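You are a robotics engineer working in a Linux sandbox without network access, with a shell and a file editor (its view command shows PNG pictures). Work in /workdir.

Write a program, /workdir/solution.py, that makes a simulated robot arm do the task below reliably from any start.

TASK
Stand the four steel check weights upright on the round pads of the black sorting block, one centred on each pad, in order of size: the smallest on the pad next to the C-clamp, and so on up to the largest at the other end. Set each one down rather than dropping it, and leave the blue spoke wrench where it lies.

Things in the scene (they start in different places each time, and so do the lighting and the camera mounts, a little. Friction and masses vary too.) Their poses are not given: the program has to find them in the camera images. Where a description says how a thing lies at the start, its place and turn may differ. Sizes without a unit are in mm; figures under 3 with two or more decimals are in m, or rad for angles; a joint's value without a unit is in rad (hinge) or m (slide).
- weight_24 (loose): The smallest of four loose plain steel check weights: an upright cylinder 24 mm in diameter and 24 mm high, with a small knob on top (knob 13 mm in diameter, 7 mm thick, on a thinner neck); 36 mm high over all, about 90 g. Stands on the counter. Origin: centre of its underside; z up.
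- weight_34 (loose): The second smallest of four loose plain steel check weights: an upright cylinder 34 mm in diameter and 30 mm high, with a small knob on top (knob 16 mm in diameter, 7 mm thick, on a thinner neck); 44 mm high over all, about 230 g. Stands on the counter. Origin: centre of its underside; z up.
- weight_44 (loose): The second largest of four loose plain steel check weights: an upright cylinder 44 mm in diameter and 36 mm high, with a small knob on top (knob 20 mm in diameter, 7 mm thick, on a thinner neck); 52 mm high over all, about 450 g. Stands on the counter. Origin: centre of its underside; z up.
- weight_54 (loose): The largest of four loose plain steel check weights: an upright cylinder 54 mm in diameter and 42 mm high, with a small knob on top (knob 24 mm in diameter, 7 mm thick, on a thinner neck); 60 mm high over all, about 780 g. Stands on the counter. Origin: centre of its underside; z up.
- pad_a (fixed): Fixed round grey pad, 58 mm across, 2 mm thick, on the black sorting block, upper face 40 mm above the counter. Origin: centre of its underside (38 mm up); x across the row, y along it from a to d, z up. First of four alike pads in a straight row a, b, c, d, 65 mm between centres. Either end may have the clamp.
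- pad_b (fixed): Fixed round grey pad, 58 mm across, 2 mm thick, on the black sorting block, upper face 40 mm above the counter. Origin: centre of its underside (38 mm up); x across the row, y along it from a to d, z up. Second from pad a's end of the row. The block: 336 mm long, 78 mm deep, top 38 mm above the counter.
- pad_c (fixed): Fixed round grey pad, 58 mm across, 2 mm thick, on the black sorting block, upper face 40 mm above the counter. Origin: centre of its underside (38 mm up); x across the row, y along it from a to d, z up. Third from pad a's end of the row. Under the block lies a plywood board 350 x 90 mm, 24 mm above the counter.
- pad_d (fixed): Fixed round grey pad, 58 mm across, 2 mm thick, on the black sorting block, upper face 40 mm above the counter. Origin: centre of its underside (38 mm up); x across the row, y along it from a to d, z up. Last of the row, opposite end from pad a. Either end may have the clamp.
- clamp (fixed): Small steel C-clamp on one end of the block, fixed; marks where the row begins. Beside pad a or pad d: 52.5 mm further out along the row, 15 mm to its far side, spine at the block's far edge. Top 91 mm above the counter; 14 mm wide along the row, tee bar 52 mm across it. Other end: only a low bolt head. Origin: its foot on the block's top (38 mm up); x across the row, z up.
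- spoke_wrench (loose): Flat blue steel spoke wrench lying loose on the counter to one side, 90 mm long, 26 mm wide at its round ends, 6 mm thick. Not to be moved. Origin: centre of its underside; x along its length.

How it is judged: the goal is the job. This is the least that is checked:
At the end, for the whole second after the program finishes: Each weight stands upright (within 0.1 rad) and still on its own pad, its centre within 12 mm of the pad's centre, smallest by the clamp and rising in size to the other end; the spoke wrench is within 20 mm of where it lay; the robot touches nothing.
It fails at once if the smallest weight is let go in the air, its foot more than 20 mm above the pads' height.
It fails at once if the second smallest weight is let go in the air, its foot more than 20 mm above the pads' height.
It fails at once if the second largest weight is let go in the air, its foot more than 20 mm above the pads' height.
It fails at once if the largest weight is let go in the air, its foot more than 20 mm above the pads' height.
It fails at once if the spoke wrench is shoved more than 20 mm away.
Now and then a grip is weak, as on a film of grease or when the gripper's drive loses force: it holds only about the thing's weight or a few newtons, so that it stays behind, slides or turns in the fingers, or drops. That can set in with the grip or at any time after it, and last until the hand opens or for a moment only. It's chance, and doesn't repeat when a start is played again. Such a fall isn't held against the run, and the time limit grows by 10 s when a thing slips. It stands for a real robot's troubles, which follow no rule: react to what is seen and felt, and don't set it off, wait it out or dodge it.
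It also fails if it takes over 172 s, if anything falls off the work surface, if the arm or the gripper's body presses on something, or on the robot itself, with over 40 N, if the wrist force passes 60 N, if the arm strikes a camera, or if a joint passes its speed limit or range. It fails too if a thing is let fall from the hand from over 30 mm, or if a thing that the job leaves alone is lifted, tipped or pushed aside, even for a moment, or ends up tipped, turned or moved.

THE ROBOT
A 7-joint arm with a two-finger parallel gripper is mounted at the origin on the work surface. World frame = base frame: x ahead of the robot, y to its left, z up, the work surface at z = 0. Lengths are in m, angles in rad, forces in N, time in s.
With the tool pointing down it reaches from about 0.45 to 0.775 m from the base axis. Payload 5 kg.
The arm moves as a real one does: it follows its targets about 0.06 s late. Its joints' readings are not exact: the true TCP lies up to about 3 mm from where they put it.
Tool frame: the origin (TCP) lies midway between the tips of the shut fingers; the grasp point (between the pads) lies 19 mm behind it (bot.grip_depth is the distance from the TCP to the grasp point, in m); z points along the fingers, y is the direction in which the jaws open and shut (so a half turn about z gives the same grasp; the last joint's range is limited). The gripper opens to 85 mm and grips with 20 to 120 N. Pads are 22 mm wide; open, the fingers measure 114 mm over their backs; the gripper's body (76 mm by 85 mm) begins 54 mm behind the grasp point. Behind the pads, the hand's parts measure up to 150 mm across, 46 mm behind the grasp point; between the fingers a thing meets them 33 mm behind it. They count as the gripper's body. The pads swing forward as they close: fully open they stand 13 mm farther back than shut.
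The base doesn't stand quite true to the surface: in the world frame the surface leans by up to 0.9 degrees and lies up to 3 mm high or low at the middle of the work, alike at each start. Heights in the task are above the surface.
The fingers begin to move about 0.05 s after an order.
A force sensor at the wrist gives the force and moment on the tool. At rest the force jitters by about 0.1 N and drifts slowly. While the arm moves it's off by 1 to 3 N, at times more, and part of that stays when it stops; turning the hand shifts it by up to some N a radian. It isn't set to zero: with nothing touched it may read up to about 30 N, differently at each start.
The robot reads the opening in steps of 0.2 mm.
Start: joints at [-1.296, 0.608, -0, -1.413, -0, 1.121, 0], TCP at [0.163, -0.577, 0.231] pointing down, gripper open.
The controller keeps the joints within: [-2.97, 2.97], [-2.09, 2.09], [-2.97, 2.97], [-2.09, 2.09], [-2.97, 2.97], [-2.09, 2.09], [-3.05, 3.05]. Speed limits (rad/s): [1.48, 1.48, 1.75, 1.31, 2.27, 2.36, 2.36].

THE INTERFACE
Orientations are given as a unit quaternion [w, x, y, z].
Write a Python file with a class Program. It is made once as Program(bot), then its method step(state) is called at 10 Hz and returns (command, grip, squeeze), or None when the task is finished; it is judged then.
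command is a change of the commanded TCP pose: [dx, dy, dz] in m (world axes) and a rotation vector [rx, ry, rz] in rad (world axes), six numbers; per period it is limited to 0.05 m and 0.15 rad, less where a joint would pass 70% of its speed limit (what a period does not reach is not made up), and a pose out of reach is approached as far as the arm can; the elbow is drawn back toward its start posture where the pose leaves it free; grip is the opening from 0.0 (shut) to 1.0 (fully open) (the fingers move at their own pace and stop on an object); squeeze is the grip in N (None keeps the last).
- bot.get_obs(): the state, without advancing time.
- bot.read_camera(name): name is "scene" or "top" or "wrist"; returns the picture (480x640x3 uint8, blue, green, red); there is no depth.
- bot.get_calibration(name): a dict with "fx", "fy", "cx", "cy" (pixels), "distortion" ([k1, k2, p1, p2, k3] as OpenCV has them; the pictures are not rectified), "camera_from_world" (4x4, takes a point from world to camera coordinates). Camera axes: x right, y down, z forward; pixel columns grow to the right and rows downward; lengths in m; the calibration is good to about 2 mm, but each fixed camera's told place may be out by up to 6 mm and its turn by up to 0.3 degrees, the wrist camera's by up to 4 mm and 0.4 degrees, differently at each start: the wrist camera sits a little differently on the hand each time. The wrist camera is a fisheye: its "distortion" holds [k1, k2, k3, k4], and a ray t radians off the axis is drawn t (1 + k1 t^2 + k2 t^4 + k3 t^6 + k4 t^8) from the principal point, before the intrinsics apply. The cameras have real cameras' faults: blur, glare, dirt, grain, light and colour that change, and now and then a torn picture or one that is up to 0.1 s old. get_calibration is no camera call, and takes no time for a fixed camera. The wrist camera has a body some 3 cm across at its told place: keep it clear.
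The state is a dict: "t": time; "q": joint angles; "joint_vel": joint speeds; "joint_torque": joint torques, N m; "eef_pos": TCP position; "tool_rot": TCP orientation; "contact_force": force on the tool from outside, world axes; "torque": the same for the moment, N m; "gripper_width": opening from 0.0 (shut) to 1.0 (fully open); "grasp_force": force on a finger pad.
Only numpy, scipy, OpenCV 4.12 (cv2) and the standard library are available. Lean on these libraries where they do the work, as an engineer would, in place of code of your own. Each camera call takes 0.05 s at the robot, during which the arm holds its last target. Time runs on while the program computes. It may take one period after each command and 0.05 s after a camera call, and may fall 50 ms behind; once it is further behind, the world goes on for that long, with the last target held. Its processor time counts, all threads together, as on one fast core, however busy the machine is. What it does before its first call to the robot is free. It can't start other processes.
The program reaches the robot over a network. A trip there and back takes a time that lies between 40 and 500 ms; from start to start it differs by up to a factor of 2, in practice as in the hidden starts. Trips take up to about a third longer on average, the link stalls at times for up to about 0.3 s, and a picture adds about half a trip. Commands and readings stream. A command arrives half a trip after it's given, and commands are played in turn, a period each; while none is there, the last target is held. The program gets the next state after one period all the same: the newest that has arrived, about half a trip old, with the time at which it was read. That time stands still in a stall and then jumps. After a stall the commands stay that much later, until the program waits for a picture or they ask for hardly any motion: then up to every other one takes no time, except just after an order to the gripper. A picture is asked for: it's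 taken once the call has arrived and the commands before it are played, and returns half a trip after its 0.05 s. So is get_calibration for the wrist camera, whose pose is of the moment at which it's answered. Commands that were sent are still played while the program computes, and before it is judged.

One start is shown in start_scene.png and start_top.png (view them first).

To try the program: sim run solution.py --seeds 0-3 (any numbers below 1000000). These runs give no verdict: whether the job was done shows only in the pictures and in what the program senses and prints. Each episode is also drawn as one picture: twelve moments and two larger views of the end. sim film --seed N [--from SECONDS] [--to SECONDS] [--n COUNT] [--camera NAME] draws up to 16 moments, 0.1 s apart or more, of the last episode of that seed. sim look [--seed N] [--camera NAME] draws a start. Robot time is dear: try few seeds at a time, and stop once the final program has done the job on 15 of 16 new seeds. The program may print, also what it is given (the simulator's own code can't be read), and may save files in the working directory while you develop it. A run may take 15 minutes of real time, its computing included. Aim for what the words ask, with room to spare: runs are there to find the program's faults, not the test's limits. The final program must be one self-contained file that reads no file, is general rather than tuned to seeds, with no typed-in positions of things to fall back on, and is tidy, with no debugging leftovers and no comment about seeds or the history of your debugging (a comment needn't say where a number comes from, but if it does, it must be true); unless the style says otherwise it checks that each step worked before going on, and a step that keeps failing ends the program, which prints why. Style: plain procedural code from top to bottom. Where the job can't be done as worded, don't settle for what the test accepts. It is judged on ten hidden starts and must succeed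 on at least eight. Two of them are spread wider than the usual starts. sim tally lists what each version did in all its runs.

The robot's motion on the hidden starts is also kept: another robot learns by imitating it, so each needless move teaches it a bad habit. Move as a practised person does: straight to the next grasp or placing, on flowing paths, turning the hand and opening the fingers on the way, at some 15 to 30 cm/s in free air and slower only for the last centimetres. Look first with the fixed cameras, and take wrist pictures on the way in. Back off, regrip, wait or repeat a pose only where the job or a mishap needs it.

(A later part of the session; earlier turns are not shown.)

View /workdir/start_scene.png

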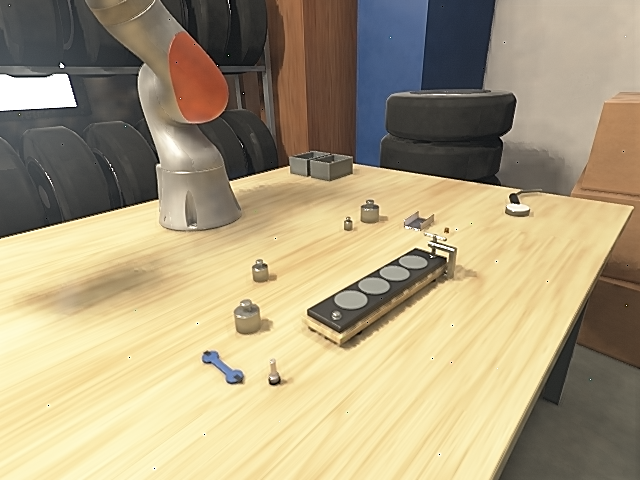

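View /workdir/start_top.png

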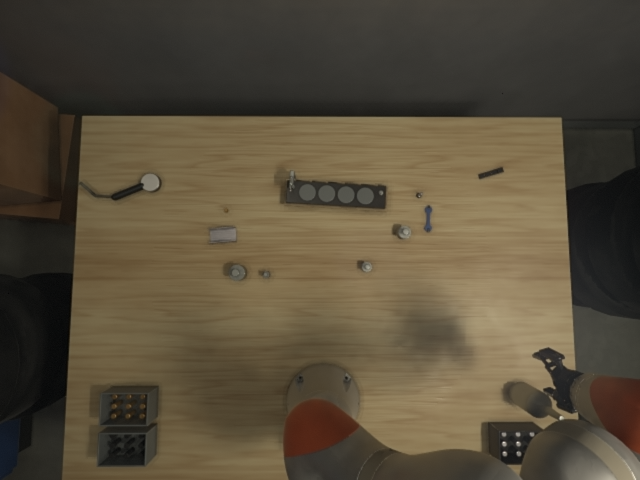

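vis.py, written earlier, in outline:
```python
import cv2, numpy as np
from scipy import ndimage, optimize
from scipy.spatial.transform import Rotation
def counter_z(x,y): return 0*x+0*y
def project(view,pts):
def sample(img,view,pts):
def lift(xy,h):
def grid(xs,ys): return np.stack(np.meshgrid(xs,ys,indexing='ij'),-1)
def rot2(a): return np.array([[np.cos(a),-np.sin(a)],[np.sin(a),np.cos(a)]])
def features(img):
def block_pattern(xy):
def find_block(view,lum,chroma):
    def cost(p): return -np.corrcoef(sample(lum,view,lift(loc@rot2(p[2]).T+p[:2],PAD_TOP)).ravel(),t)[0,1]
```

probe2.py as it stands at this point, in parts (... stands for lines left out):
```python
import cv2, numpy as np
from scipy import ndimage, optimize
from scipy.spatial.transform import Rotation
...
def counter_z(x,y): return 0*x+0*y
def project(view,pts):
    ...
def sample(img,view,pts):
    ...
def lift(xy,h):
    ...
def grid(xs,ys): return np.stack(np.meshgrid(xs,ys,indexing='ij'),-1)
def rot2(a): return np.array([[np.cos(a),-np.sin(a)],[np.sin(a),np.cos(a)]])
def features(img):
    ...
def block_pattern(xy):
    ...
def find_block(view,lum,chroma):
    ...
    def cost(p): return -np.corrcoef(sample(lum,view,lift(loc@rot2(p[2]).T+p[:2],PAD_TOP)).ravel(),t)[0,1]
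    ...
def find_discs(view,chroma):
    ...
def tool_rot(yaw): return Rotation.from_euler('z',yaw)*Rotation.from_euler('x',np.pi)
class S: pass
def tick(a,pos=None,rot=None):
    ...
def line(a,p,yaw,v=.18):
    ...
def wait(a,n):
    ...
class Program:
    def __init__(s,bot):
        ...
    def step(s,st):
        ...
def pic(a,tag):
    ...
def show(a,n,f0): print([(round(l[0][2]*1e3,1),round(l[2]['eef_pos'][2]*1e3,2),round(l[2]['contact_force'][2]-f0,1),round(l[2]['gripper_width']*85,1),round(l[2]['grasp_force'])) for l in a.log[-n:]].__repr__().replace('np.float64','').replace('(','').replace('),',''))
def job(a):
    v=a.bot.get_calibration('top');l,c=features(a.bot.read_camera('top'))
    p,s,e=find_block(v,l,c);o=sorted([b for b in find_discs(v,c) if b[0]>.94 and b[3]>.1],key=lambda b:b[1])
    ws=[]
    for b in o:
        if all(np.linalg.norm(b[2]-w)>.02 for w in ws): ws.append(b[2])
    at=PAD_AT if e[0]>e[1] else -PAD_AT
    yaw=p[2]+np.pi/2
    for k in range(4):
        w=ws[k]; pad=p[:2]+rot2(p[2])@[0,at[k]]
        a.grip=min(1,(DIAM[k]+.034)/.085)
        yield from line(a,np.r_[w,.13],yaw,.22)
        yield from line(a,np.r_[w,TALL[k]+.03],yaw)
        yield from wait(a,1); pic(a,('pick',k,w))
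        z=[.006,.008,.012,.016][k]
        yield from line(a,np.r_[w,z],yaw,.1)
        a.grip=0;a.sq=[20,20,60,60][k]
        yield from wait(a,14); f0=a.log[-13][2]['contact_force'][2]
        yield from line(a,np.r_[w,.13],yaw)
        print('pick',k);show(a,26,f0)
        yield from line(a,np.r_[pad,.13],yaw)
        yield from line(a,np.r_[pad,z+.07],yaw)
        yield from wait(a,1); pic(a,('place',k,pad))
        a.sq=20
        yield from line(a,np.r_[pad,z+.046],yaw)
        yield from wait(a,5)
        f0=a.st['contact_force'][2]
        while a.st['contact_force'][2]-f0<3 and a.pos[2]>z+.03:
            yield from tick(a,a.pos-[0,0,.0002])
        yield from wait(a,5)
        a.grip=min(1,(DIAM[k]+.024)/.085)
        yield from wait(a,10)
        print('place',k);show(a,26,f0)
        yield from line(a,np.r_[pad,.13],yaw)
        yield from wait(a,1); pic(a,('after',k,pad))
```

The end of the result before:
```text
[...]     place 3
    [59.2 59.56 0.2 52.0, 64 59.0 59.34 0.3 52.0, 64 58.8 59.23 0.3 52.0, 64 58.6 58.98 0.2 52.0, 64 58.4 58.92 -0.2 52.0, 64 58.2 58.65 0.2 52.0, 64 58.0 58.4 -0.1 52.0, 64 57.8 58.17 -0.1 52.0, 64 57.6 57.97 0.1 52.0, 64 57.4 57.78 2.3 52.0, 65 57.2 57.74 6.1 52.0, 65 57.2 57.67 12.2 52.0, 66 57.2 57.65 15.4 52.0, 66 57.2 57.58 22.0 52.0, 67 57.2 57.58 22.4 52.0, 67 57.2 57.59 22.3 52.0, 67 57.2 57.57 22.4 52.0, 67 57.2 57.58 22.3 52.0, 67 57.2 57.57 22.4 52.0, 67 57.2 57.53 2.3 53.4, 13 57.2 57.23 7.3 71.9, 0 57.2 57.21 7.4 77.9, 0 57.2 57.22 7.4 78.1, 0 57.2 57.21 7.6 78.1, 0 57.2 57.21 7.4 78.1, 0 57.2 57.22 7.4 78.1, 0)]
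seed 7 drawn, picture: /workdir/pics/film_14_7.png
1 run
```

```bash
cd /workdir; cat > m3.py <<'E'
import pickle,glob,cv2,numpy as np,sys
log,pics=pickle.load(open(sorted(glob.glob('data/p2*'))[0],'rb'))
ims=[cv2.resize(p[1][120:380,170:470],None,fx=2.1,fy=2.1,interpolation=cv2.INTER_CUBIC) for p in pics]
cv2.imwrite('pics/m.png',np.vstack([np.hstack(ims[i:i+3]) for i in range(0,12,3)]))
for p in pics: print(p[0],(p[4]['eef_pos']-p[2]).round(4),p[4]['t'])
E
python3 m3.py
```

View /workdir/pics/m.png

View /workdir/pics/film_14_7.png

```text
('pick', 0, array([ 0.524, -0.024])) [-0.      0.0001 -0.    ] 6.1
('place', 0, array([0.65004411, 0.10018952])) [-0.     -0.     -0.0001] 12.2
('after', 0, array([0.65004411, 0.10018952])) [-0. -0.  0.] 19.4
('pick', 1, array([0.412, 0.102])) [-0.  0.  0.] 22.2583
('place', 1, array([0.65014069, 0.03518959])) [-0.0001 -0.     -0.0001] 28.8167
('after', 1, array([0.65014069, 0.03518959])) [-0.  0.  0.] 35.775
('pick', 2, array([0.422, 0.252])) [-0. -0. -0.] 39.1083
('place', 2, array([ 0.65023727, -0.02981034])) [-0.0001 -0.     -0.0002] 46.7917
('after', 2, array([ 0.65023727, -0.02981034])) [0. 0. 0.] 53.3417
('pick', 3, array([ 0.332, -0.266])) [-0. -0.  0.] 57.3667
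('place', 3, array([ 0.65033385, -0.09481026])) [-0.0003  0.     -0.0003] 65.1
('after', 3, array([ 0.65033385, -0.09481026])) [-0. -0.  0.] 71.325
```

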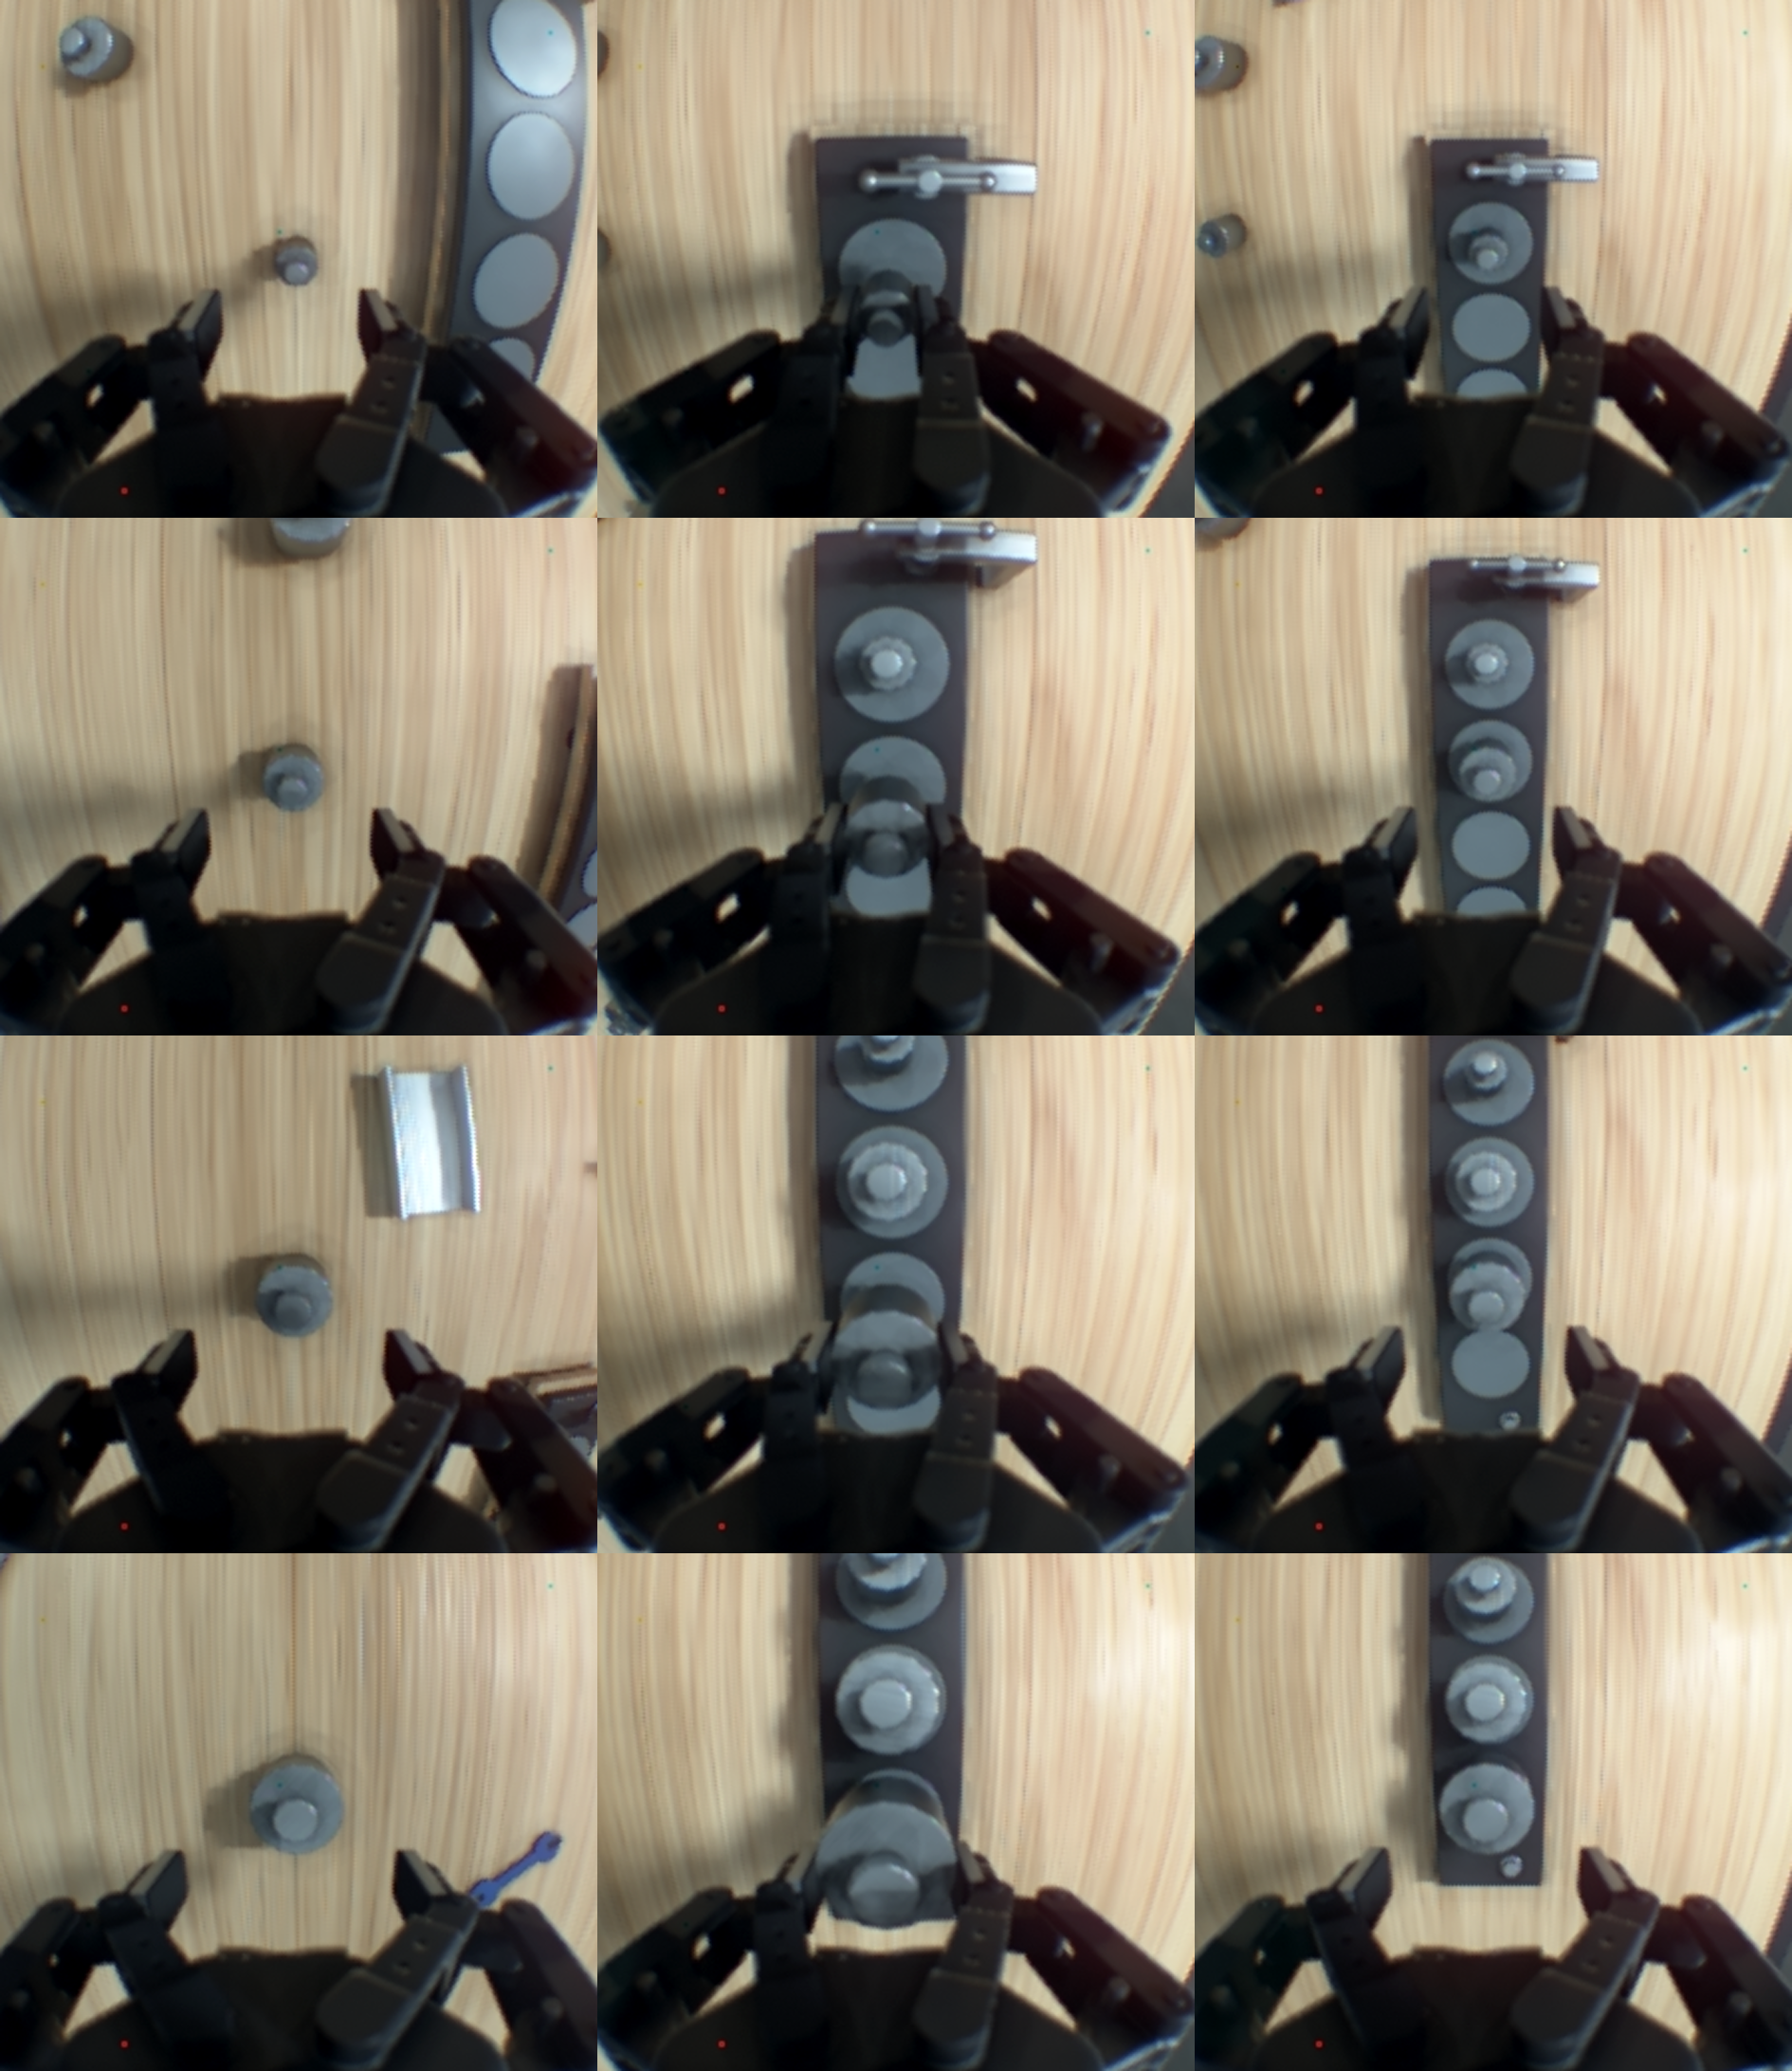

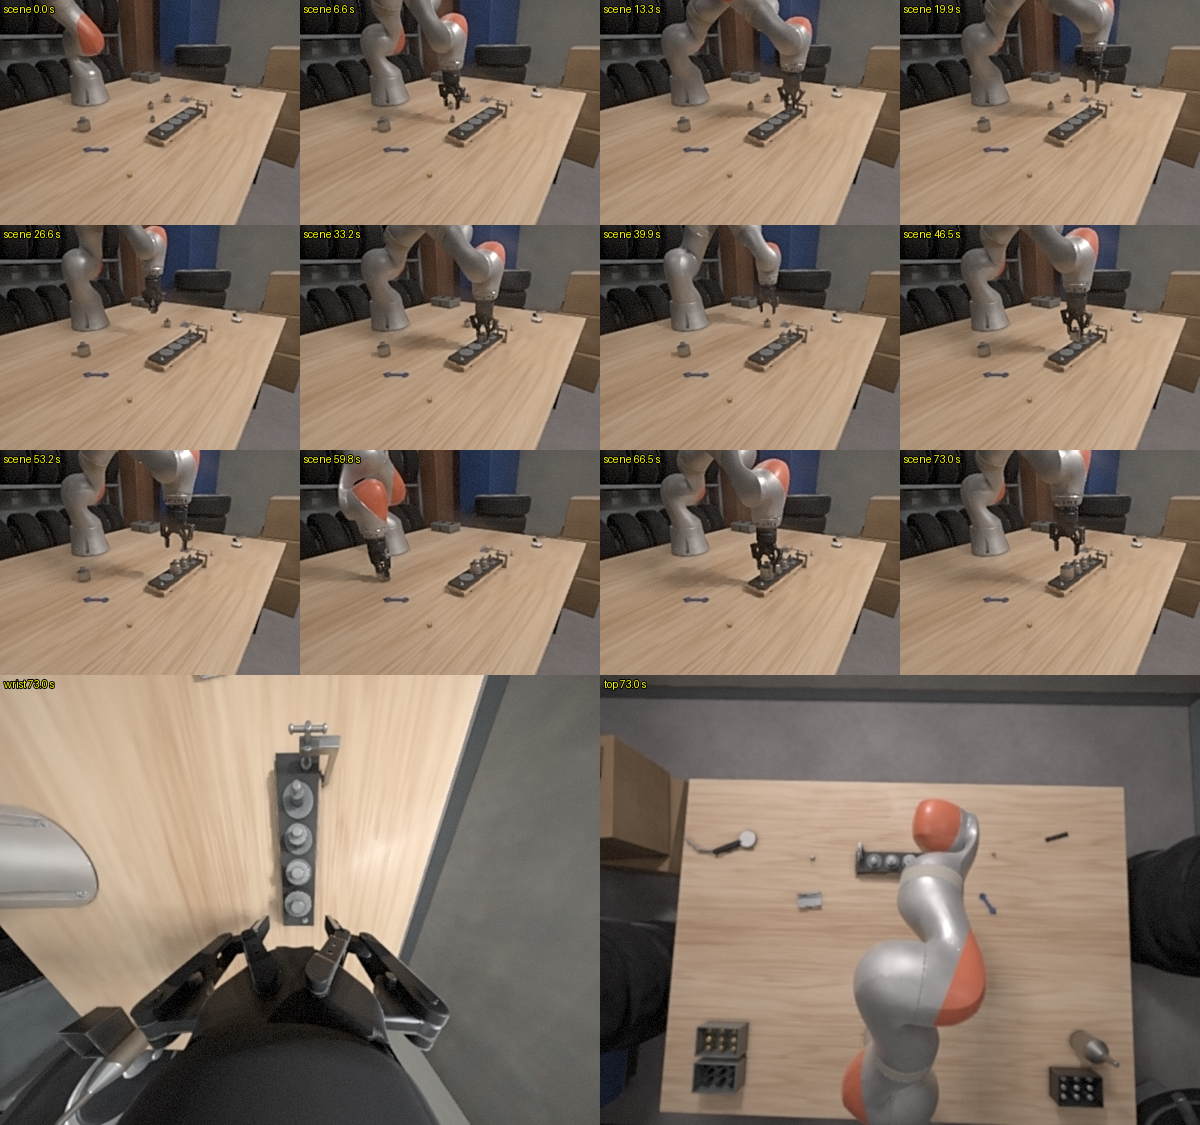

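```bash
cd /workdir; sed -e "s/NAME='p2'/NAME='p3'/; s/\[20,20,60,60\]/[20,20,20,20]/; s/yaw=p\[2\]+np.pi\/2/yaw=p[2]-np.pi\/2/; s/f0<3 and a.pos\[2\]>z+.03:/f0<27 and a.pos[2]>z+.036:/; s/z+.046/z+.043/; s/show(a,26,f0)/show(a,32,f0)/; s/for k in range(4):/for k in [0,3,2]:/" probe2.py > probe3.py; sim run probe3.py --seeds 10 | sed 's/85.0, 0//g'
```

```text
seed 10: ran (55.33 s, 0.11 s of it while the program computed)
  peaks (forces smoothed over 0.04 s; joint_speed as a share of its limit): {'wrist_N': 49.94, 'joint_speed': 0.49}
  printed:
    pick 0
    [58.4 66.01 0.0 58.0, 0 50.4 66.02 0.1 58.0, 0 41.0 64.58 0.3 58.0, 0 31.0 61.51 0.5 58.0, 0 21.6 55.51 0.9 58.0, 0 13.6 48.88 2.3 58.0, 0 8.1 36.47 -0.3 58.0, 0 6.0 25.9 -0.5 58.0, 0 6.0 17.87 0.3 58.0, 0 6.0 11.0 0.0 58.0, 0 6.0 7.21 -0.2 58.0, 0 6.0 5.96 -0.1 55.5, 0 6.0 5.98 0.5 38.7, 0 6.0 6.0 1.0 23.6, 2 6.0 6.09 5.5 22.8, 22 6.0 6.09 5.3 22.8, 22 6.0 6.09 5.2 22.8, 22 6.0 6.09 5.5 22.8, 22 6.0 6.08 5.3 22.8, 22 6.0 6.09 5.2 22.8, 22 6.0 6.09 5.4 22.8, 22 6.0 6.08 5.0 22.8, 22 9.5 6.08 5.5 22.8, 22 18.9 6.1 5.3 22.8, 22 32.8 6.1 5.3 22.8, 22 49.6 6.59 -1.8 22.8, 21 68.0 10.78 -2.6 22.8, 21 86.4 20.67 -2.3 22.8, 21 103.2 36.25 -2.6 22.8, 21 117.1 47.5 -2.4 22.8, 21 126.5 67.2 -1.8 22.8, 21 130.0 85.48 -0.8 22.8, 21)]
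    place 0
    [47.6 48.38 0.5 22.8, 21 47.4 48.25 0.4 22.8, 21 47.2 47.99 0.6 22.8, 21 47.0 47.82 0.5 22.8, 21 46.8 47.61 0.5 22.8, 21 46.6 47.37 0.5 22.8, 21 46.4 47.24 0.6 22.8, 21 46.2 47.03 0.4 22.8, 21 46.0 46.82 0.3 22.8, 21 45.8 46.62 0.4 22.8, 21 45.6 46.42 3.6 22.8, 22 45.4 46.36 7.8 22.8, 22 45.2 46.28 12.4 22.8, 22 45.0 46.23 16.2 22.8, 23 44.8 46.16 21.1 22.8, 23 44.6 46.12 23.1 22.8, 23 44.4 46.0 31.4 22.8, 24 44.4 45.96 34.8 22.8, 24 44.4 45.9 39.8 22.8, 25 44.4 45.82 45.1 22.8, 25 44.4 45.77 48.8 22.8, 26 44.4 45.78 48.4 22.8, 26 44.4 45.78 48.4 22.8, 26 44.4 45.78 48.6 22.8, 26 44.4 45.76 48.6 22.8, 26 44.4 45.77 48.6 22.8, 26 44.4 45.56 -0.4 25.3, 0 44.4 44.44 1.1 47.4, 0 44.4 44.42 1.0 48.0, 0 44.4 44.41 1.1 48.0, 0 44.4 44.41 1.2 48.0, 0 44.4 44.4 1.0 48.0, 0)]
    pick 3
    [76.5 90.0 0.5  67.8 88.96 0.2  58.0 85.78 1.1  48.0 80.91 0.7  38.2 75.37 1.5  29.5 70.35 0.5  22.4 57.61 1.7  17.7 49.26 1.0  16.0 35.69 0.1  16.0 26.84 0.4  16.0 21.53 0.0  16.0 17.02 0.1  16.0 15.96 0.7 80.5, 0 16.0 15.98 0.8 71.7, 0 16.0 16.01 0.8 61.2, 0 16.0 16.08 11.2 53.1, 19 16.0 16.1 9.3 53.1, 19 16.0 16.09 9.3 53.1, 19 16.0 16.09 9.4 53.1, 19 16.0 16.1 9.4 53.1, 19 16.0 16.09 9.4 53.1, 19 16.0 16.09 9.3 53.1, 19 16.0 16.09 9.3 53.1, 19 19.9 16.09 9.3 53.1, 19 30.4 16.09 9.4 53.1, 19 45.6 16.08 9.3 53.1, 19 63.5 16.64 -9.1 52.9, 23 82.5 20.59 -11.0 52.9, 24 100.4 32.2 -10.1 52.9, 24 115.6 47.68 -8.6 52.9, 24 126.1 59.58 -8.3 52.9, 24 130.0 84.5 -8.1 52.9, 24)]
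    place 3
    [58.4 58.62 0.3 52.9, 24 58.2 58.6 0.2 52.9, 24 58.0 58.46 0.1 52.9, 24 57.8 58.27 0.1 52.9, 24 57.6 58.07 -0.0 52.9, 24 57.4 57.8 0.1 52.9, 24 57.2 57.61 0.2 52.9, 24 57.0 57.49 0.4 52.9, 24 56.8 57.31 0.2 52.9, 24 56.6 57.02 0.1 52.9, 24 56.4 56.81 0.7 52.9, 24 56.2 56.73 6.3 52.9, 24 56.0 56.69 11.3 52.9, 25 55.8 56.64 14.7 52.9, 25 55.6 56.59 20.3 52.9, 25 55.4 56.52 26.0 52.9, 26 55.2 56.47 31.1 52.9, 26 55.2 56.47 33.0 52.9, 27 55.2 56.4 39.2 52.9, 27 55.2 56.34 44.5 52.9, 28 55.2 56.31 48.5 52.9, 28 55.2 56.31 48.3 52.9, 28 55.2 56.29 48.3 52.9, 28 55.2 56.3 48.1 52.9, 28 55.2 56.3 48.2 52.9, 28 55.2 56.3 26.7 53.5, 9 55.2 55.94 8.3 56.5, 0 55.2 55.21 8.8 77.9, 0 55.2 55.21 8.6 78.1, 0 55.2 55.21 8.8 78.1, 0 55.2 55.2 8.8 78.1, 0 55.2 55.21 8.7 78.1, 0)]
    pick 2
    [74.7 82.01 0.5 78.1, 0 66.9 82.02 0.2 78.1, 0 57.4 80.45 1.2 78.1, 0 47.0 76.82 -0.1 78.1, 0 36.6 68.18 -3.3 78.1, 0 27.1 63.22 0.9 78.1, 0 19.3 52.67 0.7 78.1, 0 14.0 45.19 1.9 78.1, 0 12.0 40.54 0.8 78.1, 0 12.0 24.16 0.4 78.1, 0 12.0 18.22 0.0 78.1, 0 12.0 13.35 0.6 78.1, 0 12.0 11.98 0.1 76.7, 0 12.0 11.93 0.5 71.3, 0 12.0 12.03 2.9 47.1, 0 12.0 12.16 8.8 43.0, 21 12.0 12.17 8.6 43.0, 21 12.0 12.17 8.5 43.0, 21 12.0 12.17 8.5 43.0, 21 12.0 12.16 8.7 43.0, 21 12.0 12.16 8.6 43.0, 21 12.0 12.16 8.6 43.0, 21 12.0 12.16 8.8 43.0, 21 16.0 12.16 8.7 43.0, 21 26.9 12.17 8.7 43.0, 21 42.6 12.17 8.7 43.0, 21 61.2 12.53 -5.6 43.0, 21 80.8 16.15 -7.2 43.0, 21 99.4 27.63 -6.8 43.0, 21 115.1 40.51 -5.3 43.0, 21 126.0 63.54 -4.9 43.0, 21 130.0 84.55 -4.7 43.0, 21)]
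    place 2
    [55.0 54.66 -0.2 43.0, 21 55.0 54.8 0.0 43.0, 21 54.8 54.82 -0.2 43.0, 21 54.6 54.83 -0.1 43.0, 21 54.4 54.82 -0.1 43.0, 21 54.2 54.77 0.3 43.0, 21 54.0 54.51 -0.1 43.0, 21 53.8 54.33 -0.3 43.0, 21 53.6 54.17 -0.3 43.0, 21 53.4 54.04 -0.3 43.0, 21 53.2 53.86 -0.5 43.0, 21 53.0 53.7 2.3 43.0, 22 52.8 53.61 8.9 43.0, 22 52.6 53.58 13.3 43.0, 22 52.4 53.53 16.0 43.0, 23 52.2 53.45 24.3 43.0, 23 52.0 53.4 28.6 43.0, 24 52.0 53.4 30.0 43.0, 24 52.0 53.3 38.8 43.0, 25 52.0 53.25 42.3 43.0, 25 52.0 53.25 42.3 43.0, 25 52.0 53.25 42.3 43.0, 25 52.0 53.22 46.5 43.0, 26 52.0 53.22 46.3 43.0, 26 52.0 53.21 46.5 43.0, 26 52.0 53.2 46.3 43.0, 26 52.0 52.19 3.7 54.9, 0 52.0 52.02 4.1 66.8, 0 52.0 52.0 3.9 68.0, 0 52.0 52.0 3.9 68.0, 0 52.0 52.0 3.8 68.0, 0 52.0 52.01 3.8 68.0, 0)]
seed 10 drawn, picture: /workdir/pics/film_15_10.png
1 run
```

```bash
cd /workdir; cat > vis2.py <<'E'
from vis import *
def counter_z(x,y): return -.0023+.0042*x+.001*y
import vis; vis.counter_z=counter_z
UP=np.array([0,0,1.])
def edge_image(img):
    f=np.log(cv2.GaussianBlur(cv2.medianBlur(img,3).astype(np.float32),(0,0),0.8)+15)
    lum=f.mean(2); ch=2*(f[...,0]-.5*(f[...,1]+f[...,2]))
    return np.dstack([cv2.Sobel(c,cv2.CV_32F,dx,1-dx,scale=1/8) for c in (lum,ch) for dx in (1,0)])
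def edge_support(view,pts,tan):
    uv=project(view,pts); t=project(view,pts+.001*tan)-uv
    t/=np.linalg.norm(t,axis=-1,keepdims=True)+1e-9
    g=cv2.remap(view['edges'],uv,None,cv2.INTER_LINEAR)
    n=np.hypot(g[...,0]*t[...,1]-g[...,1]*t[...,0],g[...,2]*t[...,1]-g[...,3]*t[...,0])
    a=np.hypot(g[...,0]*t[...,0]+g[...,1]*t[...,1],g[...,2]*t[...,0]+g[...,3]*t[...,1])
    return (n-a)/(n+a+.03)
def unit(v): return v/(np.linalg.norm(v,axis=-1,keepdims=True)+1e-9)
def outline(view,k,foot,axis):
    eye=np.linalg.inv(view['camera_from_world'])[:3,3]
    foot,axis=np.broadcast_arrays(foot,axis); foot=foot[:,None].astype(np.float32);axis=axis[:,None].astype(np.float32)
    off=(eye-foot).astype(np.float32); up=(off*axis).sum(-1,keepdims=True); u=off-up*axis; rho=np.linalg.norm(u,axis=-1,keepdims=True); u=u/rho; v=np.cross(axis,u)
    P,T,W=[],[],[]
    r=DIAM[k]/2
    for rad,h,n,sg in((r,BODY[k],28,1),(r,0,20,-1),(KNOB[k]/2,TALL[k],16,1)):
        a=np.linspace(0,2*np.pi,n,endpoint=False,dtype=np.float32)[None,:,None]
        P.append(foot+h*axis+rad*(np.cos(a)*u+np.sin(a)*v));T.append(np.cos(a)*v-np.sin(a)*u)
        W.append(((sg*(up-h)>0)|(rho*np.cos(a)>rad))[...,0])
    c=np.minimum(r/rho,1); h=np.linspace(.15,.85,5,dtype=np.float32)[None,:,None]*BODY[k]
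    for sg in(-1,1):
        P.append(foot+h*axis+r*(c*u+sg*np.sqrt(1-c*c)*v));T.append(axis+0*h);W.append((np.sqrt(1-c*c)*rho/np.linalg.norm(off,axis=-1,keepdims=True)+0*h)[...,0])
    return np.concatenate(P,1),np.concatenate(T,1),np.concatenate(W,1)
def wscore(view,k,foot,axis=UP):
    P,T,W=outline(view,k,foot,axis)
    return (edge_support(view,P,T)*W).sum(1)/W.sum(1)
def search(score,centre,span,step,rounds=3):
    centre,span,step=np.array(centre,float),np.array(span,float),np.array(step,float)
    for _ in range(rounds):
        c=np.stack(np.meshgrid(*[m+np.arange(-round(s/d),round(s/d)+1)*d for m,s,d in zip(centre,span,step)]),-1).reshape(-1,len(centre))
        s=score(c);centre=c[s.argmax()];span=step;step=step/2.5
    return centre,s.max()
def block_outline():
    a=np.linspace(0,2*np.pi,24,endpoint=False); ring=np.c_[np.cos(a),np.sin(a)]
    P=[np.c_[PAD_R*ring+[0,y],np.full(24,.04)] for y in PAD_AT];T=[np.c_[-ring[:,1],ring[:,0],0*a]]*4
    return np.vstack(P),np.vstack(T)
def bscore(view,p):
    P,T=block_outline(); R=Rotation.from_euler('z',p[:,2]).as_matrix()
    return edge_support(view,P@R.transpose(0,2,1)+lift(p[:,:2],0)[:,None],T@R.transpose(0,2,1)).mean(1)
def draw(im,view,P,W=None,z=4):
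    uv=project(view,P.reshape(-1,3))
    for i,p in enumerate(uv):
        if W is None or W.ravel()[i]>0: cv2.circle(im,tuple(((p+.5)*z-.5).round().astype(int).tolist()),1,(0,0,255),-1)
E
cat > t2.py <<'E'
import pickle,glob,time
from vis2 import *
np.set_printoptions(precision=2,suppress=True)
fs=sorted(glob.glob('data/p0*'),key=lambda f:int(f.split('_')[1]))
for f in fs:
    d=pickle.load(open(f,'rb'));v=d['top_cal']
    l,c=features(d['top'][0]);o=find_discs(v,c)
    s=dict(d['scene_cal'],edges=edge_image(d['scene'][0]));print(f)
    for b in sorted(o,key=lambda b:-b[0])[:6]:
        t=time.time();r=[search(lambda c:wscore(s,k,lift(c,0)),b[2],[.024,.024],[.003,.003],2) for k in range(4)]
        print('    %.2f %.0f %.2f'%(b[0],b[1]*1e3,b[3]),np.array([x[1] for x in r]),(max(r,key=lambda x:x[1])[0]-b[2])*1e3,round(time.time()-t,2))
ims=[]
for f in sorted(glob.glob('data/p[23]*')):
  log,pics=pickle.load(open(f,'rb'))
  for tag,im,pos,rot,st,cal in pics:
    v=dict(cal,edges=edge_image(im));k=tag[1];big=cv2.resize(im,None,fx=4,fy=4,interpolation=cv2.INTER_CUBIC)
    if tag[0]=='pick':
        r=[search(lambda c:wscore(v,j,lift(c,0)),tag[2],[.02,.02],[.002,.002]) for j in range(4)]
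        print(tag[:2],np.array([x[1] for x in r]),(r[k][0]-tag[2])*1e3);foot=lift(r[k][0],0)
    else:
        y=rot.as_euler('ZYX')[0]-np.pi/2; c0=tag[2]
        rr=[search(lambda p:bscore(v,p),np.r_[c0-rot2(y)@[0,a],y],[.014,.014,0],[.002,.002,.01]) for a in (PAD_AT[k],-PAD_AT[k])]
        j=int(rr[1][1]>rr[0][1]);p,s=rr[j];pad=p[:2]+rot2(p[2])@[0,PAD_AT[k]*(1-2*j)]
        h=.03 if tag[0]=='place' else 0
        r=search(lambda c:wscore(v,k,lift(c,.04+h)),c0,[.012,.012],[.002,.002]);foot=lift(r[0],.04+h)
        print(tag[:2],'pad',(pad-c0)*1e3,'%.3f %.2f'%(p[2]-y,s),'weight',(r[0]-c0)*1e3,'%.2f'%r[1])
        draw(big,v,block_outline()[0]@Rotation.from_euler('z',p[2]).as_matrix().T+lift(p[:2],0))
    P,T,W=outline(v,k,foot[None],UP);draw(big,v,P,W);ims.append(big[740:1340,1130:1450])
ims+=[0*ims[0]]*3
cv2.imwrite('pics/m.png',np.vstack([np.hstack(ims[i:i+6]) for i in range(0,18,6)]))
E
python3 t2.py
```

View /workdir/pics/m.png

```text
data/p0_0_900.pkl
    0.98 58 0.16 [0.2  0.23 0.3  0.3 ] [-6.  -7.2] 0.08
    0.97 20 0.16 [0.29 0.15 0.12 0.12] [-16.8  10.8] 0.08
    0.96 34 0.22 [0.16 0.44 0.21 0.12] [-13.8   9. ] 0.08
    0.95 42 0.09 [0.18 0.24 0.42 0.28] [-18.   13.2] 0.07
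    0.87 16 0.07 [0.06 0.07 0.08 0.08] [ 7.8 19.2] 0.07
    0.86 24 0.41 [0.25 0.17 0.11 0.12] [ 12. -15.] 0.07
data/p0_1_1324.pkl
    0.99 56 0.20 [0.26 0.26 0.3  0.36] [-12.   3.] 0.07
    0.99 56 0.20 [0.26 0.26 0.3  0.36] [-12.   3.] 0.08
    0.97 42 0.24 [0.19 0.31 0.42 0.21] [-10.8   3.6] 0.08
    0.97 30 0.21 [0.26 0.44 0.2  0.16] [-7.8  3. ] 0.08
    0.95 18 0.17 [0.25 0.2  0.21 0.18] [-11.4   1.2] 0.08
    0.91 18 0.09 [0.06 0.11 0.09 0.08] [-24.   10.2] 0.07
data/p0_2_1323.pkl
    0.99 54 0.18 [0.19 0.14 0.25 0.26] [  4.2 -15. ] 0.07
    0.99 54 0.18 [0.19 0.14 0.25 0.26] [  4.2 -15. ] 0.07
    0.99 34 0.25 [0.22 0.28 0.2  0.16] [ 4.8 -9. ] 0.07
    0.99 46 0.24 [0.15 0.27 0.53 0.24] [  7.2 -10.2] 0.07
    0.98 22 0.20 [0.28 0.12 0.09 0.12] [  6.  -10.8] 0.07
    0.94 16 0.10 [0.17 0.14 0.09 0.13] [  7.8 -13.2] 0.07
data/p0_3_1328.pkl
    0.99 54 0.22 [0.24 0.29 0.32 0.4 ] [-10.2  11.4] 0.07
    0.99 44 0.23 [0.2  0.24 0.32 0.21] [-11.4  10.2] 0.07
    0.98 32 0.24 [0.21 0.4  0.24 0.15] [-4.2  3. ] 0.07
    0.98 20 0.19 [0.29 0.16 0.16 0.16] [-4.2  4.2] 0.07
    0.93 18 0.10 [0.06 0.11 0.08 0.07] [21.  19.8] 0.07
    0.87 24 0.39 [0.22 0.1  0.07 0.07] [ 19.8 -26.4] 0.07
data/p0_4_1327.pkl
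    0.99 44 0.21 [0.2  0.34 0.45 0.21] [3. 6.] 0.07
    0.99 54 0.18 [0.25 0.25 0.29 0.41] [ 3. -6.] 0.07
    0.98 20 0.16 [0.37 0.13 0.14 0.1 ] [1.2 3. ] 0.07
    0.98 34 0.22 [0.2  0.28 0.13 0.14] [-1.2 -3. ] 0.07
    0.87 24 0.43 [0.22 0.16 0.11 0.12] [ 22.8 -13.8] 0.07
    0.87 24 0.43 [0.2  0.16 0.14 0.13] [ 25.2 -15. ] 0.07
data/p0_5_2409.pkl
    0.99 22 0.20 [0.34 0.13 0.1  0.12] [ 1.2 -4.2] 0.07
    0.99 36 0.21 [0.23 0.27 0.15 0.14] [  4.8 -12.6] 0.07
    0.99 54 0.18 [0.17 0.22 0.24 0.39] [-6.   1.2] 0.07
    0.99 44 0.23 [0.22 0.24 0.38 0.22] [-1.2 -1.8] 0.07
    0.93 20 0.09 [0.21 0.12 0.13 0.09] [ 1.8 -1.2] 0.07
    0.87 24 0.26 [0.19 0.1  0.12 0.12] [1.8 0. ] 0.07
data/p0_6_2478.pkl
    0.99 56 0.21 [0.18 0.18 0.24 0.35] [1.2 6. ] 0.07
    0.99 56 0.20 [0.18 0.18 0.24 0.35] [1.2 6. ] 0.07
    0.98 44 0.23 [0.17 0.25 0.55 0.28] [-3.   7.2] 0.07
    0.98 34 0.23 [0.2  0.18 0.2  0.13] [-1.2 -0.6] 0.07
    0.97 24 0.21 [0.17 0.12 0.14 0.14] [-1.8  9. ] 0.07
    0.92 18 0.11 [0.13 0.15 0.1  0.11] [-18.  -22.2] 0.07
data/p0_7_2481.pkl
    0.99 54 0.19 [0.18 0.21 0.38 0.47] [-3.  9.] 0.07
    0.98 44 0.23 [0.21 0.24 0.32 0.18] [-4.2 10.2] 0.07
    0.98 34 0.24 [0.27 0.32 0.15 0.14] [-4.8  9.6] 0.07
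    0.96 22 0.16 [0.29 0.13 0.14 0.17] [-4.8  9. ] 0.07
    0.85 18 0.08 [0.08 0.05 0.09 0.08] [15. 15.] 0.07
    0.84 24 0.45 [0.27 0.1  0.11 0.1 ] [ 22.8 -18. ] 0.07
data/p0_8_2484.pkl
    0.99 46 0.25 [0.22 0.29 0.37 0.17] [10.8  0. ] 0.06
    0.99 56 0.24 [0.25 0.24 0.29 0.38] [ 15. -15.] 0.06
    0.99 56 0.24 [0.25 0.24 0.29 0.38] [ 15. -15.] 0.04
    0.99 34 0.27 [0.34 0.36 0.18 0.17] [ 9.6 -9. ] 0.05
    0.98 22 0.20 [0.33 0.24 0.13 0.17] [ 9. -3.] 0.06
    0.92 20 0.10 [0.12 0.09 0.1  0.1 ] [-10.2  19.2] 0.06
data/p0_9_3487.pkl
    0.98 44 0.19 [0.25 0.28 0.32 0.24] [ -3.  -16.2] 0.05
    0.98 54 0.20 [0.24 0.24 0.3  0.45] [-16.8   6.6] 0.06
    0.98 34 0.23 [0.23 0.3  0.21 0.2 ] [-18.    4.8] 0.06
    0.97 20 0.17 [0.31 0.14 0.14 0.12] [-13.8   1.8] 0.06
    0.94 16 0.08 [0.07 0.09 0.11 0.08] [-1.2 26.4] 0.06
    0.88 20 0.41 [0.3  0.18 0.14 0.12] [ 13.8 -16.8] 0.06
data/p0_10_3490.pkl
    0.99 44 0.20 [0.19 0.37 0.47 0.22] [3. 6.] 0.06
    0.99 54 0.20 [0.13 0.23 0.2  0.32] [-4.2 10.2] 0.06
    0.98 32 0.21 [0.28 0.31 0.17 0.12] [4.2 1.8] 0.05
    0.97 22 0.20 [0.3  0.19 0.16 0.15] [-1.8  9. ] 0.05
    0.94 20 0.09 [0.09 0.12 0.09 0.11] [-12.   16.8] 0.04
    0.86 24 0.43 [0.26 0.14 0.12 0.1 ] [-26.4 -22.8] 0.04
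data/p0_11_3493.pkl
    0.98 56 0.14 [0.22 0.26 0.28 0.38] [ 1.8 -7.8] 0.04
    0.97 36 0.14 [0.27 0.4  0.18 0.13] [ 1.2 -3. ] 0.04
    0.96 24 0.11 [0.3  0.21 0.19 0.12] [ 3.  -1.2] 0.04
    0.93 22 0.07 [0.11 0.12 0.14 0.1 ] [-24. -18.] 0.04
    0.93 48 0.11 [0.2  0.28 0.4  0.22] [-3.  -4.8] 0.04
    0.85 24 0.25 [0.23 0.15 0.15 0.14] [ 26.4 -20.4] 0.04
('pick', 0) [0.52 0.27 0.22 0.13] [2.   2.32]
('place', 0) pad [-9.69 13.12] -0.005 0.16 weight [0.48 2.32] 0.28
('after', 0) pad [1.43 1.2 ] -0.002 0.41 weight [0.48 2.8 ] 0.37
('pick', 1) [0.36 0.56 0.31 0.25] [0.32 1.52]
('place', 1) pad [1.25 2.  ] 0.004 0.38 weight [-0.48  2.8 ] 0.39
('after', 1) pad [1.12 0.8 ] 0.002 0.60 weight [-0.32  1.68] 0.51
('pick', 2) [0.3  0.38 0.52 0.32] [0.48 0.  ]
('place', 2) pad [1.25 1.52] 0.004 0.57 weight [-1.2   1.52] 0.37
('after', 2) pad [0.56 1.2 ] 0.002 0.61 weight [-0.48  0.32] 0.47
('pick', 3) [0.32 0.31 0.33 0.57] [1.68 5.28]
('place', 3) pad [0.24 1.68] -0.001 0.54 weight [0. 6.] 0.44
('after', 3) pad [1.26 1.52] 0.008 0.55 weight [-0.48  6.  ] 0.55
('pick', 0) [0.47 0.21 0.22 0.13] [2.32 3.2 ]
('place', 0) pad [ 13.61 -10.3 ] -0.004 0.15 weight [1.68 3.52] 0.27
('after', 0) pad [2.29 3.15] 0.011 0.42 weight [1.68 3.2 ] 0.30
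('pick', 3) [0.3  0.25 0.35 0.5 ] [1.2 1.2]
('place', 3) pad [2.41 3.7 ] 0.004 0.63 weight [ 2.8  -0.48] 0.38
('after', 3) pad [2.41 4.5 ] 0.004 0.62 weight [0.8 1.2] 0.51
('pick', 2) [0.36 0.39 0.53 0.33] [4.8 2.4]
('place', 2) pad [1.8  3.54] 0.011 0.56 weight [-1.2  2. ] 0.24
('after', 2) pad [2.53 4.32] -0.002 0.55 weight [1.2 4.8] 0.52
```

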